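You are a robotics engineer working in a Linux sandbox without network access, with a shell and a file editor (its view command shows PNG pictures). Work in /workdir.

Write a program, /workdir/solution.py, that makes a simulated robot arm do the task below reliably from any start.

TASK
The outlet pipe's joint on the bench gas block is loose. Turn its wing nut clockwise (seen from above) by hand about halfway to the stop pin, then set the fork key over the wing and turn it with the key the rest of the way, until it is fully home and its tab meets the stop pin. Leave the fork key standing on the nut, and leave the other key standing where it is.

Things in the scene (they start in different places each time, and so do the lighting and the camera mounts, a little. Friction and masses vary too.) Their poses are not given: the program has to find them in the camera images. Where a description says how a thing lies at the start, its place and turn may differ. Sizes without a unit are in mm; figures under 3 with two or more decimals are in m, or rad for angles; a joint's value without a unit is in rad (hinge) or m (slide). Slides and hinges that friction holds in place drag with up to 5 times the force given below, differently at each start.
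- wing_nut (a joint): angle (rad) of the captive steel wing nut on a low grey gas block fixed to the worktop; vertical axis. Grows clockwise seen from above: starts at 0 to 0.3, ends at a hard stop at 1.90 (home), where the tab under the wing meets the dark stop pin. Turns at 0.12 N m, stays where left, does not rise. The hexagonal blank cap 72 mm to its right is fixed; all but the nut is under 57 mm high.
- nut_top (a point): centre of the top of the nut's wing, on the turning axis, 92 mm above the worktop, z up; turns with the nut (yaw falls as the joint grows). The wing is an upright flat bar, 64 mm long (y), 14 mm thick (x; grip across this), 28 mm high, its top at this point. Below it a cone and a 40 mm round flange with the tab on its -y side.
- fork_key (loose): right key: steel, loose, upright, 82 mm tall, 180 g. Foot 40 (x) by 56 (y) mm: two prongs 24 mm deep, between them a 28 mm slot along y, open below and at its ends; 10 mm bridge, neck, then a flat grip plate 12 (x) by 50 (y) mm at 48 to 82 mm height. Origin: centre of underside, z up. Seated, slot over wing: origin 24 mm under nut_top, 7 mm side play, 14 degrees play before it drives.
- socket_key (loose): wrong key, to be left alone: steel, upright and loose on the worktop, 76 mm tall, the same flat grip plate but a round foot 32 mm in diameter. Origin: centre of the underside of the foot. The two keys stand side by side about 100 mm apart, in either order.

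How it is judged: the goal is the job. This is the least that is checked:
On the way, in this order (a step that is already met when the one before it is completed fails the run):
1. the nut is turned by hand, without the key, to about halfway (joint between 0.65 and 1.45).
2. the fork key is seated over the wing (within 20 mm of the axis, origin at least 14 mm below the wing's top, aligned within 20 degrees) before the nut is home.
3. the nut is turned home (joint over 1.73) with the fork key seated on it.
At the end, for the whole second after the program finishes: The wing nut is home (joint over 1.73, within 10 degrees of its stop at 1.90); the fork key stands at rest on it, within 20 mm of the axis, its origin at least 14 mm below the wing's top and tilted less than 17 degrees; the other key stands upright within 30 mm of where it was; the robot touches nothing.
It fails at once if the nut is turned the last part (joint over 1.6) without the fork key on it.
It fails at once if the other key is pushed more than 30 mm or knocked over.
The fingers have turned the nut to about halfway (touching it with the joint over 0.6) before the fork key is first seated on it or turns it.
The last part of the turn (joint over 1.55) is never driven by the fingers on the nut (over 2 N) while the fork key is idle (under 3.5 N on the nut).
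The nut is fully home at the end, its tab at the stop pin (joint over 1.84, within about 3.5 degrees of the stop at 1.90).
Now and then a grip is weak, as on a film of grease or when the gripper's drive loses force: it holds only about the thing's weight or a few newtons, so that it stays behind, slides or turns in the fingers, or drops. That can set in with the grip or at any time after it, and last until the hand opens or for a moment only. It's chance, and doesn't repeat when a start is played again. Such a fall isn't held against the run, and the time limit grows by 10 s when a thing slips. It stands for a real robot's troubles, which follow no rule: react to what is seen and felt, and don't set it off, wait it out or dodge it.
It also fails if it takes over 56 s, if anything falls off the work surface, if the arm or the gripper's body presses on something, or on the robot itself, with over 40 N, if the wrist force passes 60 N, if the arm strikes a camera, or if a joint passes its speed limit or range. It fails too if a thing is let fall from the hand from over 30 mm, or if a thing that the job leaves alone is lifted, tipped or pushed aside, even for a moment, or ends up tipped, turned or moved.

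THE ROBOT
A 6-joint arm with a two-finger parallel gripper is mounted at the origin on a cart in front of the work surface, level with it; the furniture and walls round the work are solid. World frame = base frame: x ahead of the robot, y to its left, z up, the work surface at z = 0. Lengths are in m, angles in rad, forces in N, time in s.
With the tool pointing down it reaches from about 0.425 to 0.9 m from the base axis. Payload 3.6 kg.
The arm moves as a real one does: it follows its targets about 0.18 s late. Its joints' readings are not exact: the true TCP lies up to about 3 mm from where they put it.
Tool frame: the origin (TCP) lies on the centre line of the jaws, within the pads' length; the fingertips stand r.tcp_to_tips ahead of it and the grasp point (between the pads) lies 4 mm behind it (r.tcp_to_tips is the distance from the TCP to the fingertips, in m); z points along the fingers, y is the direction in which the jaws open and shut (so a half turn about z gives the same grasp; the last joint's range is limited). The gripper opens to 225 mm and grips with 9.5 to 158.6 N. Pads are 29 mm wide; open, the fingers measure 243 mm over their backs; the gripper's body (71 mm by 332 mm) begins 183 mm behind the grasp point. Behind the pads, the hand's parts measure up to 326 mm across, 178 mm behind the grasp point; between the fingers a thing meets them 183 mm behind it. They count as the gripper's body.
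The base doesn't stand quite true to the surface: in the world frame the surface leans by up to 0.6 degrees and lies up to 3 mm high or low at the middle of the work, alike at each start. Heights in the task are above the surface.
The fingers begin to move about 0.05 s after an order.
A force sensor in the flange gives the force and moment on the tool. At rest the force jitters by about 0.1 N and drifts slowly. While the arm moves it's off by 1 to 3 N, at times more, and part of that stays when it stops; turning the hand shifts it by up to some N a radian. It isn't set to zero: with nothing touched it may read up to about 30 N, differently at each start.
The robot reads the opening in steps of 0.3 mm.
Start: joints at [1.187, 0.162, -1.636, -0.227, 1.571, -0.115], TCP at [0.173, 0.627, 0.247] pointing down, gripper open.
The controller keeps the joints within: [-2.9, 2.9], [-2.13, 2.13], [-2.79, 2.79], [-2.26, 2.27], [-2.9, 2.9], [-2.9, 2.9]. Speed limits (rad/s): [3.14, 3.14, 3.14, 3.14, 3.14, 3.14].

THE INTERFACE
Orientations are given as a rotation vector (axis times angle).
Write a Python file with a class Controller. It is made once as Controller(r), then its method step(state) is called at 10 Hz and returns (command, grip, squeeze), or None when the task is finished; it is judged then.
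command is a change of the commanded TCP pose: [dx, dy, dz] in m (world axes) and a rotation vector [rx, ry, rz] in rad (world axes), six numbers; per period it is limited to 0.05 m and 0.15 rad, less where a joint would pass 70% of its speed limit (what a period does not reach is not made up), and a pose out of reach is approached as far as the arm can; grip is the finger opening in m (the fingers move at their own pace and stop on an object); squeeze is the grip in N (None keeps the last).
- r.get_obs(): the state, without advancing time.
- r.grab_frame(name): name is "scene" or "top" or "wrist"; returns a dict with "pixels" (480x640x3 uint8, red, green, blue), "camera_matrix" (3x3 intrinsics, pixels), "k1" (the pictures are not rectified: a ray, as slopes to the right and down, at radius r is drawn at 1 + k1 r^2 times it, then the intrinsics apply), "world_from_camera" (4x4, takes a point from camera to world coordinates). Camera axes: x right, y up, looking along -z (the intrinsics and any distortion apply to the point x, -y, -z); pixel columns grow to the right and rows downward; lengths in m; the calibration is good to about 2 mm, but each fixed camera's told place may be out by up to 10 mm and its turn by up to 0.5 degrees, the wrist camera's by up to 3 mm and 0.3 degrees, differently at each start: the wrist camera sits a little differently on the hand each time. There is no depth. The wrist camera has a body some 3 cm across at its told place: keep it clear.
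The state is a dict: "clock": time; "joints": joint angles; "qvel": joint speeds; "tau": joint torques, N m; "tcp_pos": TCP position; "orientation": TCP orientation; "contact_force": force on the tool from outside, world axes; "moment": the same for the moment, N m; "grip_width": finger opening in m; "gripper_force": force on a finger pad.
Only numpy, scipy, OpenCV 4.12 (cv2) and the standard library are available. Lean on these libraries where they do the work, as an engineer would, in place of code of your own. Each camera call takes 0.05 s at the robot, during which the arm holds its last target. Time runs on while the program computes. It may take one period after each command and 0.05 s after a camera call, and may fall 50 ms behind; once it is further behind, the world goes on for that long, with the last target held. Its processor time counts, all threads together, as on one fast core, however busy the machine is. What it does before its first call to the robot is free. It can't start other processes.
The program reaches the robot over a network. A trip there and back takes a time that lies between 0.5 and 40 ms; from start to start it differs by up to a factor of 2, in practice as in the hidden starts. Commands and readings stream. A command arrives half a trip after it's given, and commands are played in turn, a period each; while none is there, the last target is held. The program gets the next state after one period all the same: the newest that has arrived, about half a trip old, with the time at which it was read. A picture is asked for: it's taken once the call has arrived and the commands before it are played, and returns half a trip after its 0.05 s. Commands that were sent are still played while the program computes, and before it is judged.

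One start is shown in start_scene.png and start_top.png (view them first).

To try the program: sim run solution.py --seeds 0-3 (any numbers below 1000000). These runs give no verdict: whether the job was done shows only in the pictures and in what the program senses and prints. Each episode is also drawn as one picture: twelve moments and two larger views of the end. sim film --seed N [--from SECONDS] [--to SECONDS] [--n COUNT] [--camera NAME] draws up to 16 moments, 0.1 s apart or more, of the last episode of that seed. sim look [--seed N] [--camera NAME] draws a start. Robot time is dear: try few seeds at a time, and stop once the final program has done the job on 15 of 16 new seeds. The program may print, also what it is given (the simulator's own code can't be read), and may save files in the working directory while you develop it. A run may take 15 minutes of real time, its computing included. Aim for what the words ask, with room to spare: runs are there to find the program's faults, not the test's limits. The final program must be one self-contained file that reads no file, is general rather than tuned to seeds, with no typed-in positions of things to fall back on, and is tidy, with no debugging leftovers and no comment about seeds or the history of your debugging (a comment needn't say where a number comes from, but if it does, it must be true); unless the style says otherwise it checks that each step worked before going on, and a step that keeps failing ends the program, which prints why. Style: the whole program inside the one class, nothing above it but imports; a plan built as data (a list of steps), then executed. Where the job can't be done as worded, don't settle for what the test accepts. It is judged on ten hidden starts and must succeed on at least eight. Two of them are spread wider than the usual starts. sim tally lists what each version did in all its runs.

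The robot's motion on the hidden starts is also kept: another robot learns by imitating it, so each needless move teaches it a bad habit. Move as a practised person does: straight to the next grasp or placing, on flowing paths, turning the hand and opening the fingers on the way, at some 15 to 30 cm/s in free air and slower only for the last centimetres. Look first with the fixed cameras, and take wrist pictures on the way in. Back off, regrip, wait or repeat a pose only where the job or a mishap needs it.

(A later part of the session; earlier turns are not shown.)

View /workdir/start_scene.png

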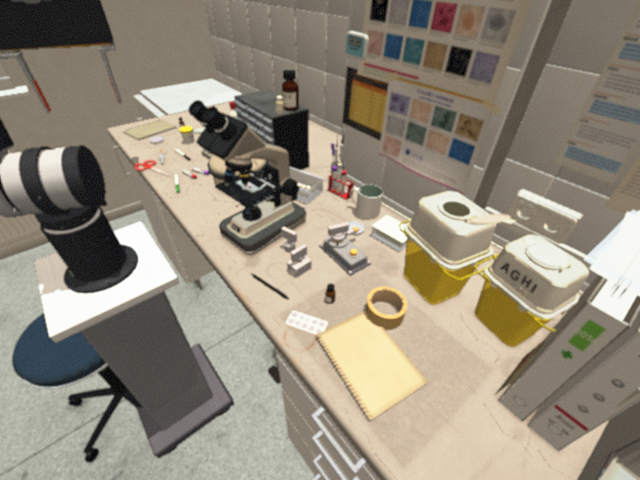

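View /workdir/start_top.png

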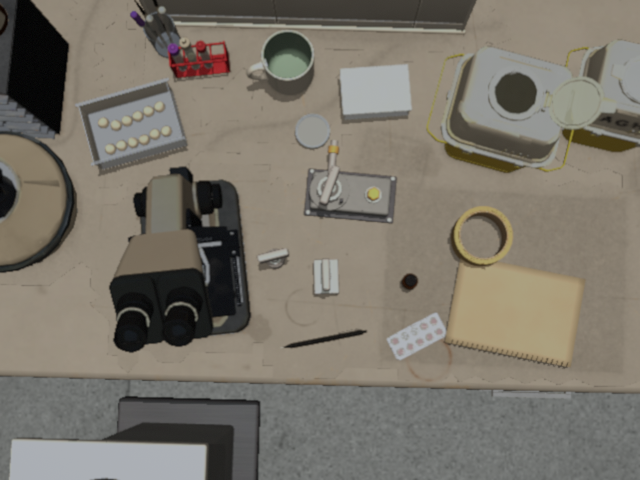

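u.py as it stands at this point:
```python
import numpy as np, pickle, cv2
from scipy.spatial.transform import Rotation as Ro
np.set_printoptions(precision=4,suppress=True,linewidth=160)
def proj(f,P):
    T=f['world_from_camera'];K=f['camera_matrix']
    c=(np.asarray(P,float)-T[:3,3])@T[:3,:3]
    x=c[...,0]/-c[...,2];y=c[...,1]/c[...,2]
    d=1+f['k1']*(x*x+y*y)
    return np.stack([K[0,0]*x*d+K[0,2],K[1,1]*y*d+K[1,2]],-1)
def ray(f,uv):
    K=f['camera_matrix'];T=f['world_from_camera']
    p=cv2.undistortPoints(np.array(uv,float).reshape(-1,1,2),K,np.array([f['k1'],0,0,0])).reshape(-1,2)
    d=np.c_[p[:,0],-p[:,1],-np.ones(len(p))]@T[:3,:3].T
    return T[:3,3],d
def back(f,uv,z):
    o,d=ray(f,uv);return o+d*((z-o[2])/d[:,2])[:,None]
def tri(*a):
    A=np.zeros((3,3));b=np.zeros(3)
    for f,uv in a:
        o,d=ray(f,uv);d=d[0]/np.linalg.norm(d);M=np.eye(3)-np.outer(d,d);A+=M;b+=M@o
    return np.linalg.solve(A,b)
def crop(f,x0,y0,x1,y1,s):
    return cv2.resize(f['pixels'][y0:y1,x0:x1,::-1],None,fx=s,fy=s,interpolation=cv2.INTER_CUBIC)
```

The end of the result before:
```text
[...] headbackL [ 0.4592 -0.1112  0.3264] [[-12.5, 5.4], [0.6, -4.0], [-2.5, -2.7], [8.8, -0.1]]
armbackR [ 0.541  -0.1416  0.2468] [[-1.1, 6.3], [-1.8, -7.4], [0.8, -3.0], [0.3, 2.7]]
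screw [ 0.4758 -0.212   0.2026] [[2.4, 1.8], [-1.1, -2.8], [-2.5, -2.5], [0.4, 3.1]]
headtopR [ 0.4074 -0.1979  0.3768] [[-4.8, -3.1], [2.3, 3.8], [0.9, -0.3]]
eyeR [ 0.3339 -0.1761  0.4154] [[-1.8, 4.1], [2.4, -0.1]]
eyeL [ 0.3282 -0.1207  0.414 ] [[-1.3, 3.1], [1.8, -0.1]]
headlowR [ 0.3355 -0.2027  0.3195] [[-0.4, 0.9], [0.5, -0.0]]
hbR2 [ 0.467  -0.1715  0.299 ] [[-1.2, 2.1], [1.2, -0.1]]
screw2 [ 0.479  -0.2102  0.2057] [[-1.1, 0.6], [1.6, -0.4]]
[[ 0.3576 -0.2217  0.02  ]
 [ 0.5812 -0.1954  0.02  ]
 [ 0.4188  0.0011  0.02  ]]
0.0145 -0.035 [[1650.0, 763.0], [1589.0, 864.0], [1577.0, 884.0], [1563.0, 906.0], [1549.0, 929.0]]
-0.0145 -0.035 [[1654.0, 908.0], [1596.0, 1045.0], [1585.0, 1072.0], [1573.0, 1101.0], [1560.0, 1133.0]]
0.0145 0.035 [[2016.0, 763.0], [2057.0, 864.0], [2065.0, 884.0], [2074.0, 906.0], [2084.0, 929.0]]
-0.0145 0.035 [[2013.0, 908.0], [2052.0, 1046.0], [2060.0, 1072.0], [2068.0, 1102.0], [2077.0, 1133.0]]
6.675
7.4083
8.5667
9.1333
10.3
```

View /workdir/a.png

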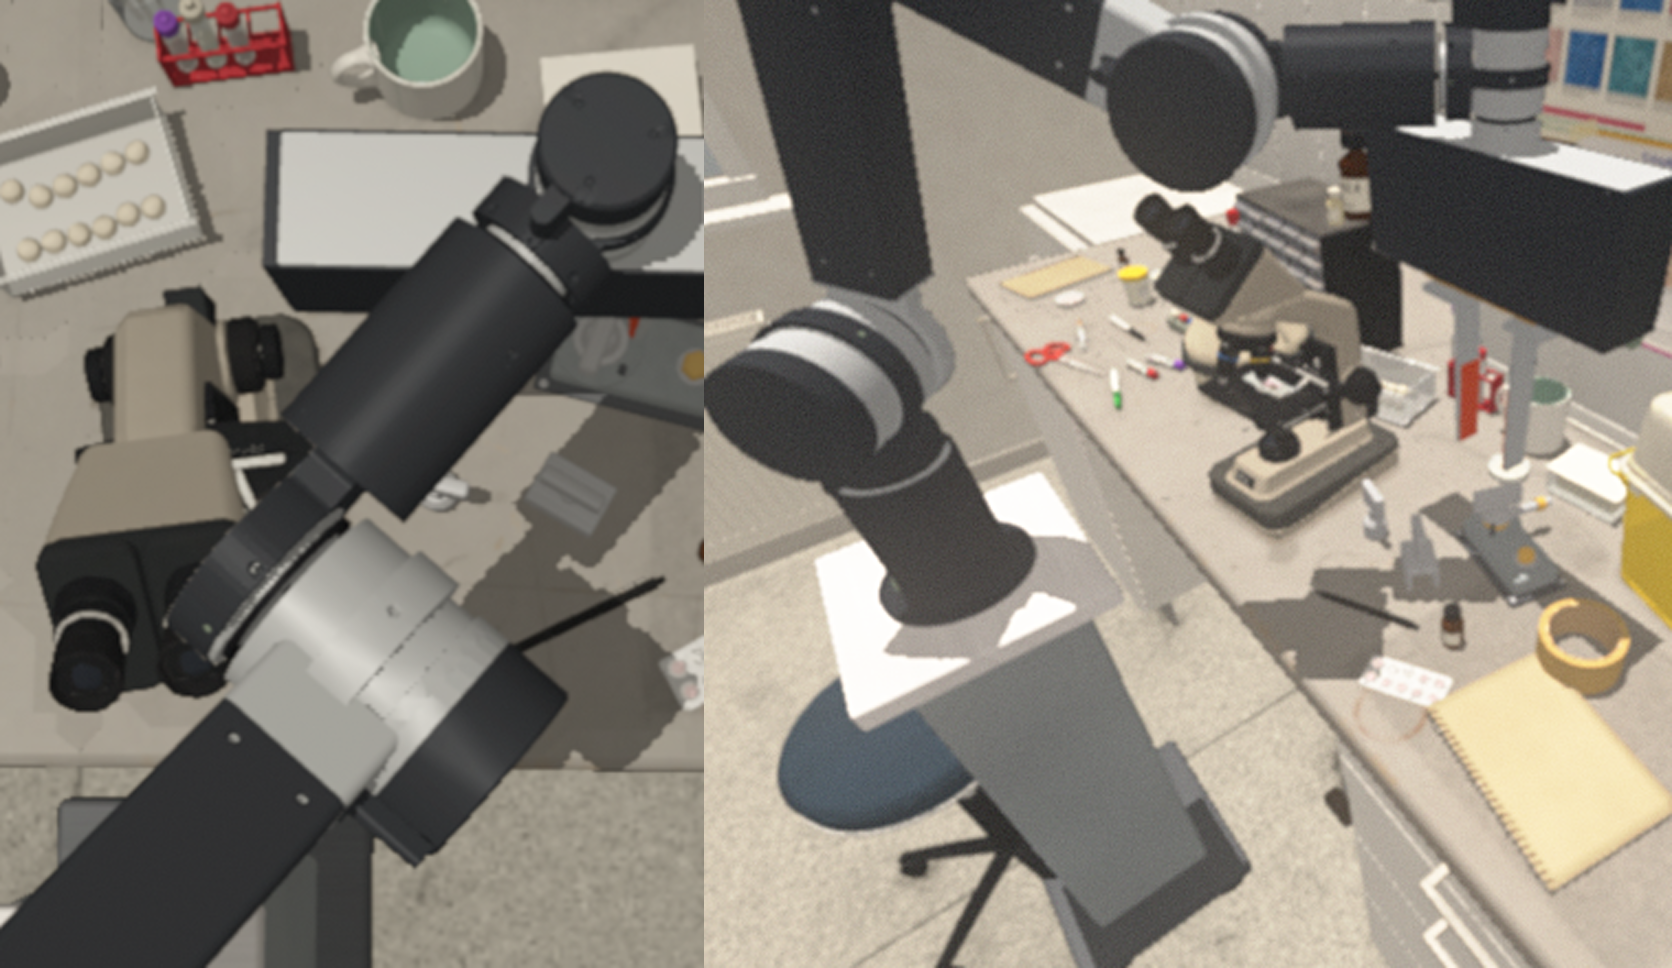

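```bash
cd /workdir; cat > vis.txt <<'E'
    # ------------------------------------------------------------------ shapes

    @staticmethod
    def box(x, y, z):
        """Corners of a box, from its three ranges in mm."""
        return np.array(list(product(x, y, z)), float) / 1000

    @staticmethod
    def drum(x, y, radius, z, sides=16):
        """Corners of an upright prism, from its sizes in mm."""
        turns = np.arange(sides) * 2 * np.pi / sides
        return np.array([(x + radius * np.cos(a), y + radius * np.sin(a), h)
                         for a in turns for h in z]) / 1000

    def build_shapes(self):
        """Each shape is a list of (material, convex part), the lowest part first."""
        box, drum = self.box, self.drum
        steel, paint, brass = 0, 1, 2
        lying = [2, 1, 0]
        plate = box((-6, 6), (-25, 25), (0, 34))
        self.block = [
            (paint, box((-38, 38), (-108, 38), (0, 4))),
            (paint, box((-29, 29), (-99, 29), (4, 30))),
            (paint, drum(0, 0, 33, (28, 33))),
            (steel, drum(0, -72, 14, (30, 33))),
            (brass, drum(0, -72, 11.5, (33, 44), 6)),
            (steel, drum(44, 0, 6, (10, 84))[:, lying]),
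            (brass, drum(44, 0, 9, (60, 72))[:, lying]),
            (steel, drum(0, 0, 20, (44, 52)))]
        self.wing = [(steel, box((-7, 7), (-32, 32), (64, 91)))]
        self.fork = [
            (steel, box((-20, -14), (-28, 28), (0, 24))),
            (steel, box((14, 20), (-28, 28), (0, 24))),
            (steel, box((-20, 20), (-28, 28), (24, 34))),
            (steel, drum(0, 0, 9, (34, 48), 8)),
            (steel, plate + [0, 0, 0.048])]
        self.socket = [
            (steel, drum(0, 0, 16, (0, 28))),
            (steel, drum(0, 0, 9, (28, 42), 8)),
            (steel, plate + [0, 0, 0.042])]
        beige, grey, black = 0, 1, 2
        face = np.vstack([box((-135,), (-59, 59), (318,)), box((-62,), (-59, 59), (378,))])
        self.microscope = [
            (grey, box((-122, 122), (-78, 78), (0, 40))),
            (black, box((55, 105), (-68, 68), (85, 135))),
            (black, box((-105, 20), (-82, 62), (175, 203))),
            (beige, np.vstack([box((45, 100), (-25, 25), (40,)), box((45, 85), (-25, 25), (250,))])),
            (beige, np.vstack([box((-100, 10), (-30, 30), (230, 290)), box((80,), (-23, 23), (230, 255))])),
            (beige, np.vstack([face, box((-100, 2), (-42, 42), (280, 305))])),
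            (black, np.vstack([face, box((-120,), (-55, 55), (300,))]))] + [
            (black, np.vstack([drum(-95, y, 20, (350,), 8), drum(-140, y, 9, (405,), 8),
                               drum(-124, y, 10, (425,), 8), drum(-128, y, 17, (413,), 8)]))
            for y in (-28, 28)]

    @staticmethod
    def placed(shape, position, rotation):
        """A shape carried to a position and turned by a matrix."""
        return [(material, part @ rotation.T + position) for material, part in shape]

    @staticmethod
    def spin(yaw):
        return Rotation.from_rotvec([0, 0, yaw]).as_matrix()

    def standing(self, shape, pose, height=0.0):
        """A shape set upright at (x, y, yaw)."""
        return self.placed(shape, [pose[0], pose[1], height], self.spin(pose[2]))

    def gas_block(self, pose):
        """The block at (x, y, yaw) with its nut at the angle pose[3]."""
        wing = (pose[0], pose[1], pose[2] - pose[3] + np.pi / 2)
        return self.standing(self.block, pose) + self.standing(self.wing, wing)

    # ------------------------------------------------------------------ vision

    @staticmethod
    def project(view, points):
        pose, matrix = view["world_from_camera"], view["camera_matrix"]
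        local = (points - pose[:3, 3]) @ pose[:3, :3]
        slope = local[:, :2] / local[:, 2:] * [-1, 1]
        slope *= 1 + view["k1"] * np.minimum((slope ** 2).sum(1, keepdims=True), 1.5)
        return slope * matrix.diagonal()[:2] + matrix[:2, 2]

    @staticmethod
    def unproject(view, pixel, height):
        """The (x, y) at which a pixel's ray crosses a height."""
        pose = view["world_from_camera"]
        slope = cv2.undistortPoints(np.array([[pixel]], float), view["camera_matrix"],
                                    np.array([view["k1"], 0, 0, 0])).ravel()
        ray = pose[:3, :3] @ [slope[0], -slope[1], -1]
        return (pose[:3, 3] + ray * (height - pose[2, 3]) / ray[2])[:2]

    @staticmethod
    def develop(frame):
        """Add colour ratios, which shadows hardly change, and darkness to a picture."""
        light = cv2.log(cv2.GaussianBlur(frame["pixels"].astype(np.float32), (0, 0), 0.8) + 4)
        ratios = cv2.transform(light, np.array([[-1, 0, 1], [-0.5, 1, -0.5], [-0.33, -0.34, -0.33]]))
        ratios -= np.median(ratios[60:360:4, 160:480:4].reshape(-1, 3), axis=0)
        return dict(frame, tint=np.clip(ratios[..., :2], -0.2, 0.25),
                    dark=np.clip(ratios[..., 2:], 0, 1.2) * 0.15,
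                    red=np.clip(light[..., :1] - light[..., 1:2] - 0.2, 0, 0.6) * 0.3,
                    clear=np.full(light.shape[:2], 255, np.uint8))

    def draw(self, view, parts, corner, size):
        """Paint parts into a window of a picture, one channel for each material."""
        canvas = np.zeros((size[1], size[0], 3), np.uint8)
        pixels = np.rint((self.project(view, np.vstack([p for _, p in parts])) - corner) * 16).astype(np.int32)
        first = 0
        for material, part in parts:
            outline = cv2.convexHull(pixels[first:first + len(part)])
            first += len(part)
            cv2.fillConvexPoly(canvas, outline, [255 * (material == k) for k in range(3)], cv2.LINE_AA, 4)
        return canvas

    def window(self, view, parts, margin):
        """Corner and size of the part of a picture that shows the parts."""
        pixels = self.project(view, np.vstack([p for _, p in parts]))
        low = np.clip(pixels.min(0) - margin, 0, [638, 478]).astype(int)
        high = np.clip(pixels.max(0) + margin, low + 2, [640, 480]).astype(int)
        return low, high - low

    def fit(self, view, model, guess, steps, channel="tint", reach=6, rounds=8):
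        """Adjust a model's parameters until its drawing matches the picture.

        Returns them with the share of the contrast near its outlines that it explains.
        """
        guess, steps = np.array(guess, float), np.array(steps)
        corner, size = self.window(view, model(guess), reach + 4)
        area = np.s_[corner[1]:corner[1] + size[1], corner[0]:corner[0] + size[0]]
        edges = cv2.morphologyEx(self.draw(view, model(guess), corner, size), cv2.MORPH_GRADIENT,
                                 np.ones((2 * reach + 1,) * 2, np.uint8)).max(2) > 128
        used = np.flatnonzero(edges & (view["clear"][area] > 0))
        if len(used) < max(100, 0.3 * edges.sum()):
            return guess, 0.0
        used = used[::len(used) // 4000 * 2 + 1]
        seen = view[channel][area].reshape(size.prod(), -1)[used]

        def misfit(change):
            drawing = self.draw(view, model(guess + change * steps), corner, size)
            shares = cv2.GaussianBlur(drawing, (0, 0), 1.0).reshape(-1, 3)[used] / 255
            shares = np.column_stack([shares, np.ones(len(used))])
            colours = np.linalg.solve(shares.T @ shares + 0.01 * np.eye(4), shares.T @ seen)
            return (shares @ colours - seen).ravel()

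        best = least_squares(misfit, np.zeros(len(guess)), lambda c: approx_fprime(c, misfit, 1.0),
                             loss="soft_l1", f_scale=0.03, x_scale=4.0, ftol=1e-3, max_nfev=rounds)
        return guess + best.x * steps, 1 - (best.fun ** 2).sum() / (((seen - seen.mean(0)) ** 2).sum() + 1e-9)

    def search(self, view, image, model, tones, near, yaws, count):
        """Best matches (x, y, yaw) of a model, drawn in the given tones, anywhere in an image."""
        small = cv2.resize(image, None, fx=0.5, fy=0.5, interpolation=cv2.INTER_AREA)
        matches = []
        for yaw in yaws:
            parts = model((near[0], near[1], yaw))
            corner, size = self.window(view, parts, 6)
            pattern = self.draw(view, parts, corner, size // 2 * 2) @ np.float32(tones) / 255
            pattern = cv2.resize(pattern, None, fx=0.5, fy=0.5, interpolation=cv2.INTER_AREA)
            cost = cv2.matchTemplate(small, pattern, cv2.TM_SQDIFF) / (pattern ** 2).sum()
            height = np.mean([p[:, 2].mean() for _, p in parts])
            anchor = self.project(view, np.array([[near[0], near[1], height]]))[0] - corner
            for _ in range(count):
                low, _, spot, _ = cv2.minMaxLoc(cost)
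                cv2.circle(cost, spot, 10, 9.0, -1)
                matches.append((low, *self.unproject(view, 2 * np.array(spot) + anchor, height), yaw))
        found = []
        for _, *pose in sorted(matches):
            if all(np.hypot(pose[0] - other[0], pose[1] - other[1]) > 0.03 for other in found):
                found.append(np.array(pose))
        return found[:count]

    def find_block(self, view):
        centre = self.unproject(view, (320, 240), 0.0)
        image = np.clip(view["tint"][..., 0] / 0.1, -1, 1)
        guesses = self.search(view, image, lambda p: self.gas_block((*p, 0.15)), (1, 1, -1), centre,
                              np.radians(np.arange(-45, 46, 9)), 2)
        return max((self.fit(view, lambda p: self.gas_block((*p, 0.15)), g, (0.001, 0.001, 0.015))
                    for g in guesses), key=lambda result: result[1])

    def find_key(self, view, shape, yaws):
        """Pose and match of the best likeness of a key within reach of the nut."""
        image = np.clip((view["tint"][..., 0] - 0.02) / 0.06, 0, 1)
        around = np.zeros_like(image)
        centre = self.project(view, np.array([[self.nut[0], self.nut[1], 0.0]]))[0]
        cv2.circle(around, centre.astype(int).tolist(), 230, 1.0, -1)

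        def model(pose):
            return self.standing(shape, pose)

        guesses = self.search(view, image * around, model, (1, 1, 1), self.nut[:2] - [0.1, 0], yaws, 3)
        return max((self.fit(view, model, g, (0.001, 0.001, 0.04), reach=4) for g in guesses),
                   key=lambda result: result[1])

    def find_microscope(self, view):
        """Pose and match of the tall dark obstacle beside the work."""
        def model(pose):
            return self.standing(self.microscope, pose)

        image = view["dark"][..., 0] / 0.18
        _, _, stats, centres = cv2.connectedComponentsWithStats((image > 0.6).astype(np.uint8))
        large = [self.unproject(view, c, 0.25) for c, s in zip(centres[1:], stats[1:]) if s[cv2.CC_STAT_AREA] > 4000]
        if not large:
            return None, 0.0
        near = min(large, key=lambda c: np.linalg.norm(c - self.nut[:2]))
        guess, = self.search(view, image, model, (0, 0.6, 1), near, np.radians(np.arange(-30, 31, 10)), 1)
        return self.fit(view, model, guess, (0.001, 0.001, 0.01), "dark")
E
cat > head.txt <<'E'
from itertools import product

import cv2
import numpy as np
from scipy.optimize import approx_fprime, least_squares
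from scipy.spatial.transform import Rotation


class Controller:
E
cat head.txt vis.txt > v.py
cat > t1.py <<'E'
from u import *
import v,time
cv2.setNumThreads(1)
C=v.Controller();C.build_shapes()
L,F=pickle.load(open('d/e0.pkl','rb'))
def over(f,parts,img,s,o):
    for m,p in parts:
        h=cv2.convexHull(np.rint(((C.project(f,p)-o+.5)*s-.5)*16).astype(np.int32));cv2.polylines(img,[h],True,[(0,0,255),(0,255,0),(255,0,0)][m],1,16,4)
if __name__=='__main__':
  out=[]
  for s in range(100,160):
    f=dict(F[0],pixels=cv2.imread(f'L/t{s}.png')[...,::-1].copy())
    t=time.process_time();w=C.develop(f);C.nut,q=C.find_block(w)
    k,qk=C.find_key(w,C.fork,np.arange(12)*np.pi/12);so,qs=C.find_key(w,C.socket,np.arange(8)*np.pi/8);m,qm=C.find_microscope(w)
    print(s,C.nut,round(q,2),k,round(qk,2),so,round(qs,2),m,round(qm,2),round(time.process_time()-t,2));out.append((s,C.nut,k,so,m))
  pickle.dump(out,open('d/poses.pkl','wb'))
  w=C.develop(F[0]);C.nut,q=C.find_block(w);m,_=C.find_microscope(w);print(C.nut,m)
  I=[]
  for i,b,s in((0,(70,140,310,380),3),(10,(180,70,360,250),4),(9,(0,110,240,350),3)):
    a=crop(F[i],*b,s);over(F[i],C.standing(C.microscope,m),a,s,b[:2]);I.append(a)
  cv2.imwrite('a.png',np.hstack(I))
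  print(back(F[16],np.array([[165,615],[335,490],[420,865],[565,695],[285,412],[403,520],[230,700],[340,800]])/2.2+[100,40],.52)@C.spin(-.712))
E
OPENBLAS_NUM_THREADS=1 python t1.py
```

View /workdir/a.png

```text
100 [ 0.586  -0.3184 -0.2371] 0.72 [ 0.4147 -0.3262  2.4264] 0.84 [ 0.4131 -0.3265 -0.1513] 0.37 [ 0.4685 -0.1028  0.1907] 0.53 0.14
101 [ 0.5835 -0.2623  0.0195] 0.88 [ 0.4678 -0.4358 -0.0406] 0.85 [ 0.3801 -0.2545 -0.1092] 0.84 [ 0.4629 -0.1157  0.1726] 0.54 0.13
102 [ 0.6422 -0.2963 -0.0709] 0.9 [ 0.4913 -0.3964  2.2222] 0.89 [ 0.4317 -0.3066 -0.1784] 0.84 [ 0.4642 -0.1389  0.1581] 0.55 0.13
103 [ 0.5448 -0.247   0.1774] 0.89 [ 0.5508 -0.1403 -0.0368] 0.41 [ 0.3929 -0.4151  0.0709] 0.81 [ 0.4548 -0.1084  0.1502] 0.54 0.12
104 [ 0.6526 -0.2898 -0.172 ] 0.89 [ 0.5051 -0.2971  0.4384] 0.92 [ 0.46   -0.3786 -0.0668] 0.89 [ 0.4731 -0.1275  0.1075] 0.51 0.12
105 [ 0.625  -0.3033  0.033 ] 0.9 [ 0.511  -0.3654  0.8658] 0.85 [ 0.4131 -0.3575 -0.0891] 0.81 [ 0.4692 -0.1346  0.168 ] 0.55 0.13
106 [ 0.5612 -0.2756 -0.0389] 0.91 [ 0.4344 -0.2449  0.1483] 0.95 [ 0.3982 -0.3858  2.8132] 0.92 [ 0.4659 -0.0949  0.1587] 0.5 0.13
107 [ 0.5018 -0.27    0.1393] 0.89 [ 0.5139 -0.455  -0.0813] 0.87 [ 0.4121 -0.3271  0.0563] 0.86 [ 0.4596 -0.1279  0.1383] 0.51 0.11
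108 [ 0.5974 -0.4121 -0.0964] 0.94 [ 0.3376 -0.3171  2.5381] 0.97 [ 0.4643 -0.3062  0.1615] 0.87 [ 0.4779 -0.132   0.1008] 0.54 0.12
109 [ 0.5258 -0.3925 -0.101 ] 0.93 [ 0.4001 -0.2794  0.3129] 0.95 [ 0.3859 -0.3898 -0.0998] 0.9 [ 0.4552 -0.1209  0.1297] 0.54 0.12
110 [ 0.532  -0.3697 -0.024 ] 0.93 [ 0.4378 -0.2761  1.9208] 0.9 [ 0.4059 -0.3694  2.8889] 0.93 [ 0.4612 -0.1139  0.1223] 0.47 0.12
111 [ 0.6069 -0.3222  0.1061] 0.95 [ 0.4839 -0.4316  2.466 ] 0.94 [ 0.3918 -0.4524  0.1848] 0.89 [ 0.4488 -0.132   0.1333] 0.44 0.13
112 [ 0.5308 -0.3543 -0.224 ] 0.92 [ 0.3594 -0.3905  1.3754] 0.88 [ 0.4101 -0.4554  0.3513] 0.87 [ 0.4526 -0.1377  0.1406] 0.52 0.12
113 [ 0.5874 -0.2814  0.0223] 0.85 [ 0.4438 -0.3336  1.8587] 0.84 [ 0.3899 -0.253   0.1495] 0.8 [ 0.4806 -0.1207  0.151 ] 0.55 0.12
114 [ 0.5285 -0.3806  0.0937] 0.87 [ 0.4111 -0.3055  2.1429] 0.81 [ 0.4126 -0.398   2.7496] 0.66 [ 0.4687 -0.1233  0.1212] 0.6 0.12
115 [ 0.5367 -0.3802  0.1627] 0.91 [ 0.4499 -0.4797  2.483 ] 0.9 [ 0.3804 -0.3155  2.7147] 0.87 [ 0.46   -0.1265  0.1258] 0.54 0.12
116 [ 0.5322 -0.3516  0.1968] 0.87 [ 0.3216 -0.3146  0.9845] 0.88 [ 0.453  -0.2611 -0.0084] 0.77 [ 0.459  -0.0959  0.1277] 0.59 0.13
117 [ 0.5893 -0.4143 -0.0974] 0.91 [ 0.408  -0.4363  2.4291] 0.9 [ 0.465  -0.308   0.1433] 0.85 [ 0.4743 -0.1344  0.0879] 0.55 0.12
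118 [ 0.5554 -0.3537 -0.1611] 0.89 [ 0.4557 -0.2708  2.7478] 0.87 [ 0.4402 -0.3506  0.2148] 0.82 [ 0.4614 -0.1132  0.1445] 0.52 0.12
119 [ 0.5574 -0.2809 -0.156 ] 0.85 [ 0.4439 -0.3707  1.6007] 0.89 [ 0.4009 -0.305   0.3692] 0.88 [ 0.4566 -0.1032  0.2015] 0.53 0.12
120 [ 0.5264 -0.2711  0.0833] 0.86 [ 0.3545 -0.3635  2.3136] 0.89 [ 0.4419 -0.3946 -0.1125] 0.75 [ 0.4693 -0.1058  0.172 ] 0.56 0.13
121 [ 0.5667 -0.3109  0.0411] 0.87 [ 0.3737 -0.3186  0.3596] 0.89 [ 0.4644 -0.2779  0.0584] 0.81 [ 0.4636 -0.1093  0.1868] 0.63 0.12
122 [ 0.5565 -0.2646 -0.1239] 0.81 [ 0.3465 -0.2653  0.1838] 0.92 [ 0.44   -0.3645  0.0214] 0.85 [ 0.4693 -0.105   0.1805] 0.6 0.13
123 [ 0.5895 -0.3625 -0.1762] 0.94 [ 0.4541 -0.4548  0.8294] 0.93 [ 0.3955 -0.2948 -0.0809] 0.89 [ 0.4827 -0.1153  0.1484] 0.52 0.12
124 [ 0.5229 -0.3713  0.1418] 0.91 [ 0.3581 -0.3601 -0.0595] 0.89 [ 0.4175 -0.4135  2.804 ] 0.84 [ 0.4475 -0.1352  0.1247] 0.49 0.11
125 [ 0.5937 -0.2885 -0.1754] 0.83 [ 0.4771 -0.3652  1.9413] 0.79 [ 0.4445 -0.2898  0.15  ] 0.74 [ 0.4794 -0.1353  0.0956] 0.58 0.12
126 [ 0.5886 -0.3599  0.2572] 0.9 [ 0.3762 -0.3001  2.9881] 0.94 [ 0.4253 -0.3668  2.7769] 0.88 [ 0.4678 -0.1036  0.1685] 0.56 0.12
127 [ 0.491  -0.3768  0.2122] 0.9 [ 0.5422 -0.2608  2.3131] 0.91 [ 0.4049 -0.4351 -0.1993] 0.89 [ 0.4708 -0.1273  0.1313] 0.54 0.13
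128 [ 0.5629 -0.3744 -0.026 ] 0.94 [ 0.3241 -0.2795  1.6481] 0.93 [ 0.4675 -0.4375  0.1513] 0.89 [ 0.4711 -0.1113  0.1765] 0.58 0.12
129 [ 0.5433 -0.2821  0.1659] 0.94 [ 0.4719 -0.4347  0.3867] 0.95 [ 0.3971 -0.3269  0.4025] 0.9 [ 0.4597 -0.1139  0.1331] 0.54 0.13
130 [ 0.6441 -0.2465 -0.0251] 0.9 [ 0.5261 -0.394   2.7068] 0.91 [ 0.4412 -0.4175  0.0395] 0.87 [ 0.4747 -0.1052  0.188 ] 0.6 0.13
131 [ 0.6202 -0.2909 -0.1953] 0.76 [ 0.3966 -0.3599  0.0576] 0.88 [ 0.456  -0.4143  0.0126] 0.81 [ 0.4855 -0.1319  0.115 ] 0.55 0.12
132 [ 0.4786 -0.2596  0.1599] 0.92 [ 0.5534 -0.406   1.8194] 0.86 [ 0.4538 -0.4174  0.0375] 0.84 [ 0.4787 -0.1065  0.1534] 0.55 0.13
133 [ 0.5274 -0.3896  0.0518] 0.9 [ 0.457  -0.3075  1.9379] 0.88 [ 0.383  -0.2611 -0.1039] 0.9 [ 0.4535 -0.1227  0.171 ] 0.57 0.12
134 [ 0.5012 -0.4115  0.1494] 0.9 [ 0.3485 -0.4133  2.8775] 0.89 [ 0.2793 -0.3034  2.879 ] 0.84 [ 0.4484 -0.1324  0.0977] 0.55 0.12
135 [ 0.6317 -0.3228  0.2224] 0.91 [ 0.3916 -0.3749  0.5633] 0.88 [ 0.4434 -0.4306  2.6578] 0.82 [ 0.4842 -0.1226  0.1462] 0.56 0.13
136 [ 0.588  -0.3679 -0.0933] 0.87 [ 0.4583 -0.4655  2.6534] 0.78 [ 0.4148 -0.2718  2.7574] 0.73 [ 0.4756 -0.1144  0.1132] 0.55 0.13
137 [ 0.628  -0.3022  0.0824] 0.86 [ 0.476  -0.3064  0.75  ] 0.82 [ 0.458  -0.3929  0.3068] 0.73 [ 0.4698 -0.1223  0.1567] 0.58 0.13
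138 [ 0.5691 -0.2559  0.2069] 0.9 [ 0.477  -0.4199  2.7827] 0.88 [ 0.4352 -0.317  -0.0872] 0.84 [ 0.4545 -0.1147  0.1569] 0.58 0.14
139 [ 0.5034 -0.3151 -0.2409] 0.92 [ 0.3702 -0.2917  0.012 ] 0.9 [ 0.3876 -0.4186  2.6131] 0.84 [ 0.4531 -0.1251  0.0992] 0.55 0.14
140 [ 0.607  -0.2405 -0.1501] 0.93 [ 0.437  -0.3945  1.8099] 0.94 [ 0.432  -0.322   0.4893] 0.86 [ 0.4675 -0.0958  0.1339] 0.52 0.14
141 [ 0.4756 -0.2714 -0.1666] 0.93 [ 0.525  -0.4287  2.4102] 0.95 [ 0.3784 -0.269   0.1505] 0.9 [ 0.4539 -0.0996  0.1595] 0.52 0.17
142 [ 0.5331 -0.3295  0.2141] 0.88 [ 0.3515 -0.3021  2.8807] 0.92 [ 0.4179 -0.3585  0.1506] 0.85 [ 0.4587 -0.0986  0.1327] 0.58 0.16
143 [ 0.5543 -0.3908  0.0872] 0.9 [ 0.3874 -0.3976  2.6815] 0.89 [ 0.4122 -0.3081  0.1231] 0.86 [ 0.4694 -0.126   0.1514] 0.58 0.14
144 [ 0.6279 -0.2649 -0.1936] 0.87 [ 0.5193 -0.3442  0.005 ] 0.82 [ 0.3895 -0.3327  2.8737] 0.83 [ 0.4567 -0.1092  0.177 ] 0.57 0.14
145 [ 0.5466 -0.3656 -0.173 ] 0.9 [ 0.3952 -0.2901  2.4019] 0.89 [ 0.499  -0.2599  2.9058] 0.78 [ 0.4866 -0.1083  0.1519] 0.56 0.14
146 [ 0.6308 -0.2936 -0.0595] 0.88 [ 0.4895 -0.4238  0.011 ] 0.86 [ 0.4807 -0.3257  0.2633] 0.78 [ 0.4592 -0.1242  0.1885] 0.56 0.14
147 [ 0.5257 -0.3098  0.0413] 0.88 [ 0.3917 -0.3891  2.3101] 0.95 [ 0.4267 -0.3062 -0.0466] 0.87 [ 0.4477 -0.1046  0.1947] 0.54 0.15
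148 [ 0.5701 -0.2818  0.0853] 0.88 [ 0.5555 -0.4614  2.0221] 0.86 [ 0.4014 -0.3268  0.4902] 0.86 [ 0.4806 -0.1351  0.0976] 0.51 0.14
149 [ 0.4858 -0.3335  0.0915] 0.9 [ 0.3479 -0.2981  0.4897] 0.92 [ 0.3716 -0.3891  2.9739] 0.85 [ 0.4636 -0.1159  0.1023] 0.54 0.14
150 [ 0.582  -0.3931 -0.0787] 0.9 [ 0.542  -0.2639  0.4927] 0.86 [ 0.4457 -0.4172  0.3743] 0.86 [ 0.463  -0.1277  0.1447] 0.79 0.14
151 [ 0.6136 -0.3785  0.0997] 0.92 [ 0.5154 -0.298   2.7402] 0.93 [ 0.4385 -0.4241  0.3437] 0.91 [ 0.4811 -0.1267  0.1326] 0.47 0.15
152 [ 0.5798 -0.3794 -0.0037] 0.87 [ 0.472  -0.2596  1.9176] 0.86 [ 0.386  -0.3829  0.031 ] 0.81 [ 0.4677 -0.119   0.1362] 0.58 0.14
153 [ 0.6211 -0.2839  0.165 ] 0.92 [ 0.5228 -0.3062  1.7429] 0.9 [ 0.4474 -0.297   2.6993] 0.87 [ 0.4651 -0.1064  0.1402] 0.57 0.15
154 [ 0.565  -0.2999 -0.1697] 0.92 [ 0.466  -0.3284 -0.0757] 0.9 [ 0.4065 -0.2801  0.2029] 0.88 [ 0.4685 -0.1119  0.148 ] 0.46 0.14
155 [ 0.5957 -0.2762  0.0422] 0.87 [ 0.4469 -0.437   2.6154] 0.87 [ 0.4017 -0.3089  0.3292] 0.76 [ 0.471  -0.1056  0.115 ] 0.58 0.14
156 [ 0.4643 -0.3611 -0.2154] 0.91 [ 0.3321 -0.3767  2.4361] 0.91 [ 0.4183 -0.2721  0.0631] 0.89 [ 0.458  -0.1245  0.1483] 0.58 0.15
157 [ 0.5527 -0.3121 -0.1592] 0.94 [ 0.3203 -0.2864  0.6644] 0.95 [ 0.4353 -0.2758  2.6107] 0.85 [ 0.4644 -0.1091  0.1756] 0.55 0.15
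158 [ 0.5851 -0.3054  0.0206] 0.86 [ 0.478  -0.3146  1.028 ] 0.85 [ 0.3899 -0.2411  2.8929] 0.83 [ 0.4667 -0.104   0.1576] 0.57 0.16
159 [ 0.6196 -0.3026 -0.0827] 0.86 [ 0.4984 -0.3558  1.9251] 0.8 [ 0.4071 -0.2988  2.8973] 0.78 [ 0.4542 -0.1331  0.1406] 0.52 0.15
[ 0.567  -0.4044 -0.2498] [ 0.4577 -0.1326  0.1321]
[[ 0.392   0.0974  0.52  ]
 [ 0.4868  0.0762  0.52  ]
 [ 0.3833 -0.0664  0.52  ]
 [ 0.4849 -0.0662  0.52  ]
 [ 0.4989  0.118   0.52  ]
 [ 0.4969  0.0431  0.52  ]
 [ 0.3825  0.0488  0.52  ]
 [ 0.3814 -0.0194  0.52  ]]
```

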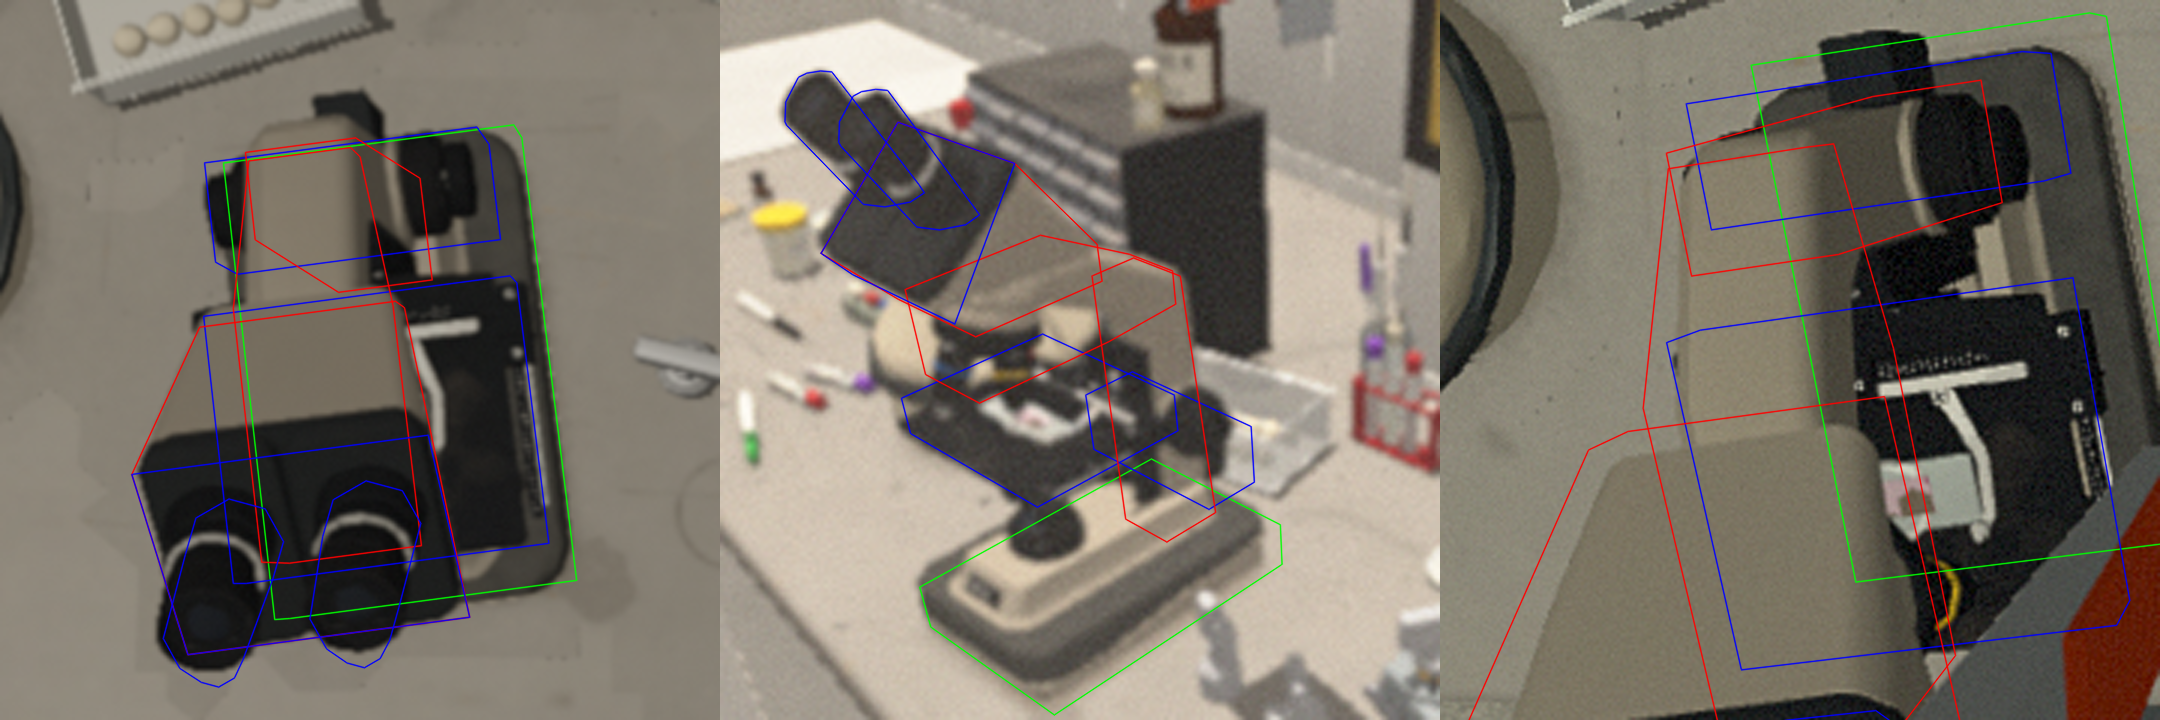

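```bash
cd /workdir; cat > t2.py <<'E'
from t1 import *
I=[]
P={p[0]:p for p in pickle.load(open('d/poses.pkl','rb'))}
for s in range(100,160):
    w=C.develop(dict(F[0],pixels=cv2.imread(f'L/t{s}.png')[...,::-1].copy()))
    _,n,k,so,m=P[s]
    g=lambda p:w['tint'][tuple(C.project(w,np.array([p]))[0].round().astype(int)[::-1])]
    print(s,g([*k[:2],.03]),g([*n[:2],.08]),g(np.r_[n[:2],.03]+C.spin(n[2])@[0,-.045,0]),g(np.r_[n[:2],0]+C.spin(n[2])@[-.06,-.045,0]))
    if s in(100,103): I.append(np.clip(80+w['tint'][...,0]*900,0,255).astype(np.uint8))
cv2.imwrite('a.png',np.hstack(I))
E
python t2.py
```

View /workdir/a.png

```text
100 [ 0.0672 -0.0198] [ 0.0645 -0.0208] [ 0.1132 -0.002 ] [ 0.0085 -0.0011]
101 [0.0792 0.0013] [0.081  0.0021] [ 0.127  -0.0033] [-0.0068 -0.0015]
102 [ 0.0899 -0.0153] [ 0.0889 -0.0173] [0.1109 0.0251] [-0.0019 -0.0017]
103 [ 0.2013 -0.0035] [ 0.0568 -0.003 ] [ 0.0949 -0.0051] [-0.0014  0.0017]
104 [ 0.0779 -0.0066] [ 0.0802 -0.0099] [0.1103 0.019 ] [ 0.0055 -0.0039]
105 [0.0789 0.0039] [0.0788 0.007 ] [0.1257 0.009 ] [-0.001  -0.0012]
106 [ 0.0975 -0.0125] [ 0.0979 -0.0178] [0.1223 0.0022] [ 0.0017 -0.0016]
107 [ 0.1201 -0.0016] [ 0.1198 -0.0035] [0.133  0.0075] [0.0027 0.0026]
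108 [ 0.0853 -0.0208] [ 0.0808 -0.0197] [ 0.1387 -0.0123] [-0.003  -0.0013]
109 [ 0.1299 -0.0152] [ 0.1113 -0.0187] [0.1486 0.0016] [-0.0004 -0.003 ]
110 [0.1032 0.0078] [0.1021 0.0076] [0.0913 0.0051] [ 0.0016 -0.0021]
111 [ 0.0904 -0.02  ] [ 0.0902 -0.018 ] [0.1305 0.0156] [0.005  0.0007]
112 [ 0.0828 -0.005 ] [ 0.0767 -0.0047] [0.1182 0.0153] [-0.0003 -0.0013]
113 [ 0.0846 -0.0193] [ 0.0836 -0.0211] [0.1252 0.0058] [ 0.0003 -0.0023]
114 [ 0.1712 -0.0062] [ 0.1558 -0.0002] [0.1237 0.0043] [-0.0006 -0.0023]
115 [ 0.0914 -0.0241] [ 0.0909 -0.0244] [0.1428 0.0108] [ 0.0011 -0.0012]
116 [ 0.0871 -0.0159] [ 0.0742 -0.0156] [0.1017 0.0049] [0.0041 0.0003]
117 [ 0.0859 -0.0118] [ 0.0807 -0.0122] [0.132  0.0107] [ 0.0003 -0.0032]
118 [ 0.0952 -0.0168] [ 0.0902 -0.0139] [0.1113 0.0026] [0.0005 0.0003]
119 [ 0.108  -0.0255] [ 0.0889 -0.0351] [0.1341 0.0056] [-0.0012 -0.0016]
120 [ 0.1453 -0.017 ] [ 0.088  -0.0073] [ 0.1118 -0.0246] [-0.0015  0.0009]
121 [ 0.0714 -0.009 ] [ 0.0661 -0.0101] [ 0.1374 -0.003 ] [ 0.0025 -0.    ]
122 [0.0937 0.0067] [0.0871 0.0091] [0.1515 0.0064] [-0.0007 -0.0009]
123 [0.0892 0.0075] [0.0836 0.0085] [0.1132 0.0043] [0.0027 0.0022]
124 [ 0.0782 -0.024 ] [ 0.0739 -0.0243] [0.1174 0.0102] [ 0.0034 -0.0036]
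125 [ 0.1146 -0.0115] [ 0.1092 -0.0133] [ 0.0959 -0.0126] [-0.     -0.0014]
126 [ 0.0946 -0.0222] [ 0.0893 -0.0216] [0.0992 0.0012] [-0.0019  0.0033]
127 [ 0.1025 -0.0143] [ 0.1028 -0.0127] [ 0.099  -0.0137] [-0.0014 -0.0011]
128 [ 0.0866 -0.0173] [ 0.0832 -0.0156] [0.1291 0.0015] [ 0.0012 -0.0003]
129 [ 0.1096 -0.0203] [ 0.1115 -0.0184] [0.1418 0.0112] [ 0.0024 -0.003 ]
130 [0.0856 0.0071] [0.0865 0.0036] [ 0.1006 -0.0012] [-0.0013 -0.0065]
131 [ 0.1148 -0.0251] [ 0.1079 -0.0229] [ 0.1168 -0.    ] [0.0024 0.0003]
132 [ 0.1047 -0.0098] [ 0.1107 -0.0079] [ 0.0949 -0.0113] [ 0.0016 -0.0002]
133 [ 0.0853 -0.0272] [ 0.0847 -0.0255] [ 0.0991 -0.0002] [-0.0076 -0.0028]
134 [ 0.0976 -0.0029] [ 0.0865 -0.0011] [ 0.0858 -0.0151] [-0.003   0.0004]
135 [ 0.1116 -0.0072] [ 0.1045 -0.004 ] [ 0.1275 -0.0081] [ 0.0016 -0.0013]
136 [0.0898 0.0022] [0.0663 0.0028] [0.1216 0.0222] [-0.0041 -0.0018]
137 [ 0.1067 -0.0107] [ 0.0978 -0.0157] [0.1085 0.0109] [ 0.0045 -0.0023]
138 [ 0.0969 -0.0104] [ 0.0997 -0.0119] [ 0.1152 -0.0061] [-0.0052  0.0014]
139 [ 0.0886 -0.0216] [ 0.085  -0.0206] [0.1241 0.0212] [-0.0024  0.0032]
140 [ 0.0959 -0.0272] [ 0.0931 -0.0304] [ 0.1327 -0.0087] [ 0.0007 -0.0019]
141 [ 0.0691 -0.0218] [ 0.0907 -0.0267] [ 0.1282 -0.0048] [-0.0115  0.0049]
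142 [0.1567 0.0005] [0.1228 0.0056] [0.108  0.0105] [ 0.0065 -0.0006]
143 [ 0.0837 -0.0171] [ 0.0794 -0.0172] [ 0.1159 -0.0219] [-0.0014 -0.0013]
144 [0.0935 0.0017] [ 0.0992 -0.0002] [ 0.1088 -0.0003] [0.0041 0.    ]
145 [0.1014 0.0045] [ 0.0904 -0.0007] [ 0.1103 -0.0091] [ 0.0054 -0.0026]
146 [ 0.0938 -0.0104] [ 0.0984 -0.0103] [0.135  0.0019] [0.0006 0.0001]
147 [ 0.0993 -0.0131] [ 0.0997 -0.0141] [0.1216 0.0026] [0.0006 0.0014]
148 [ 0.0871 -0.0006] [0.0944 0.    ] [0.097  0.0132] [-0.0284  0.001 ]
149 [ 0.0776 -0.0319] [ 0.0767 -0.0302] [ 0.0934 -0.0058] [-0.001   0.0022]
150 [ 0.104  -0.0046] [ 0.107  -0.0092] [ 0.1115 -0.0135] [-0.0034  0.0077]
151 [ 0.0985 -0.0041] [ 0.0939 -0.0041] [0.0874 0.0111] [-0.0011  0.0005]
152 [ 0.1358 -0.0059] [ 0.0957 -0.0244] [0.0961 0.0014] [-0.0026 -0.0002]
153 [ 0.0934 -0.0086] [ 0.0923 -0.0098] [0.123  0.0057] [ 0.0068 -0.0006]
154 [ 0.086  -0.0054] [ 0.0835 -0.0063] [ 0.1049 -0.0146] [-0.004   0.0006]
155 [ 0.1699 -0.0256] [ 0.1462 -0.0079] [0.1488 0.002 ] [0.0027 0.0005]
156 [ 0.0965 -0.0274] [ 0.0962 -0.0285] [0.117  0.0016] [ 0.0026 -0.0033]
157 [0.0779 0.015 ] [0.076 0.016] [0.1125 0.0216] [ 0.003  -0.0033]
158 [ 0.0729 -0.0121] [ 0.073  -0.0115] [ 0.1292 -0.0031] [ 0.0048 -0.002 ]
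159 [ 0.0747 -0.0013] [ 0.0773 -0.002 ] [0.11   0.0172] [ 0.0018 -0.0032]
```

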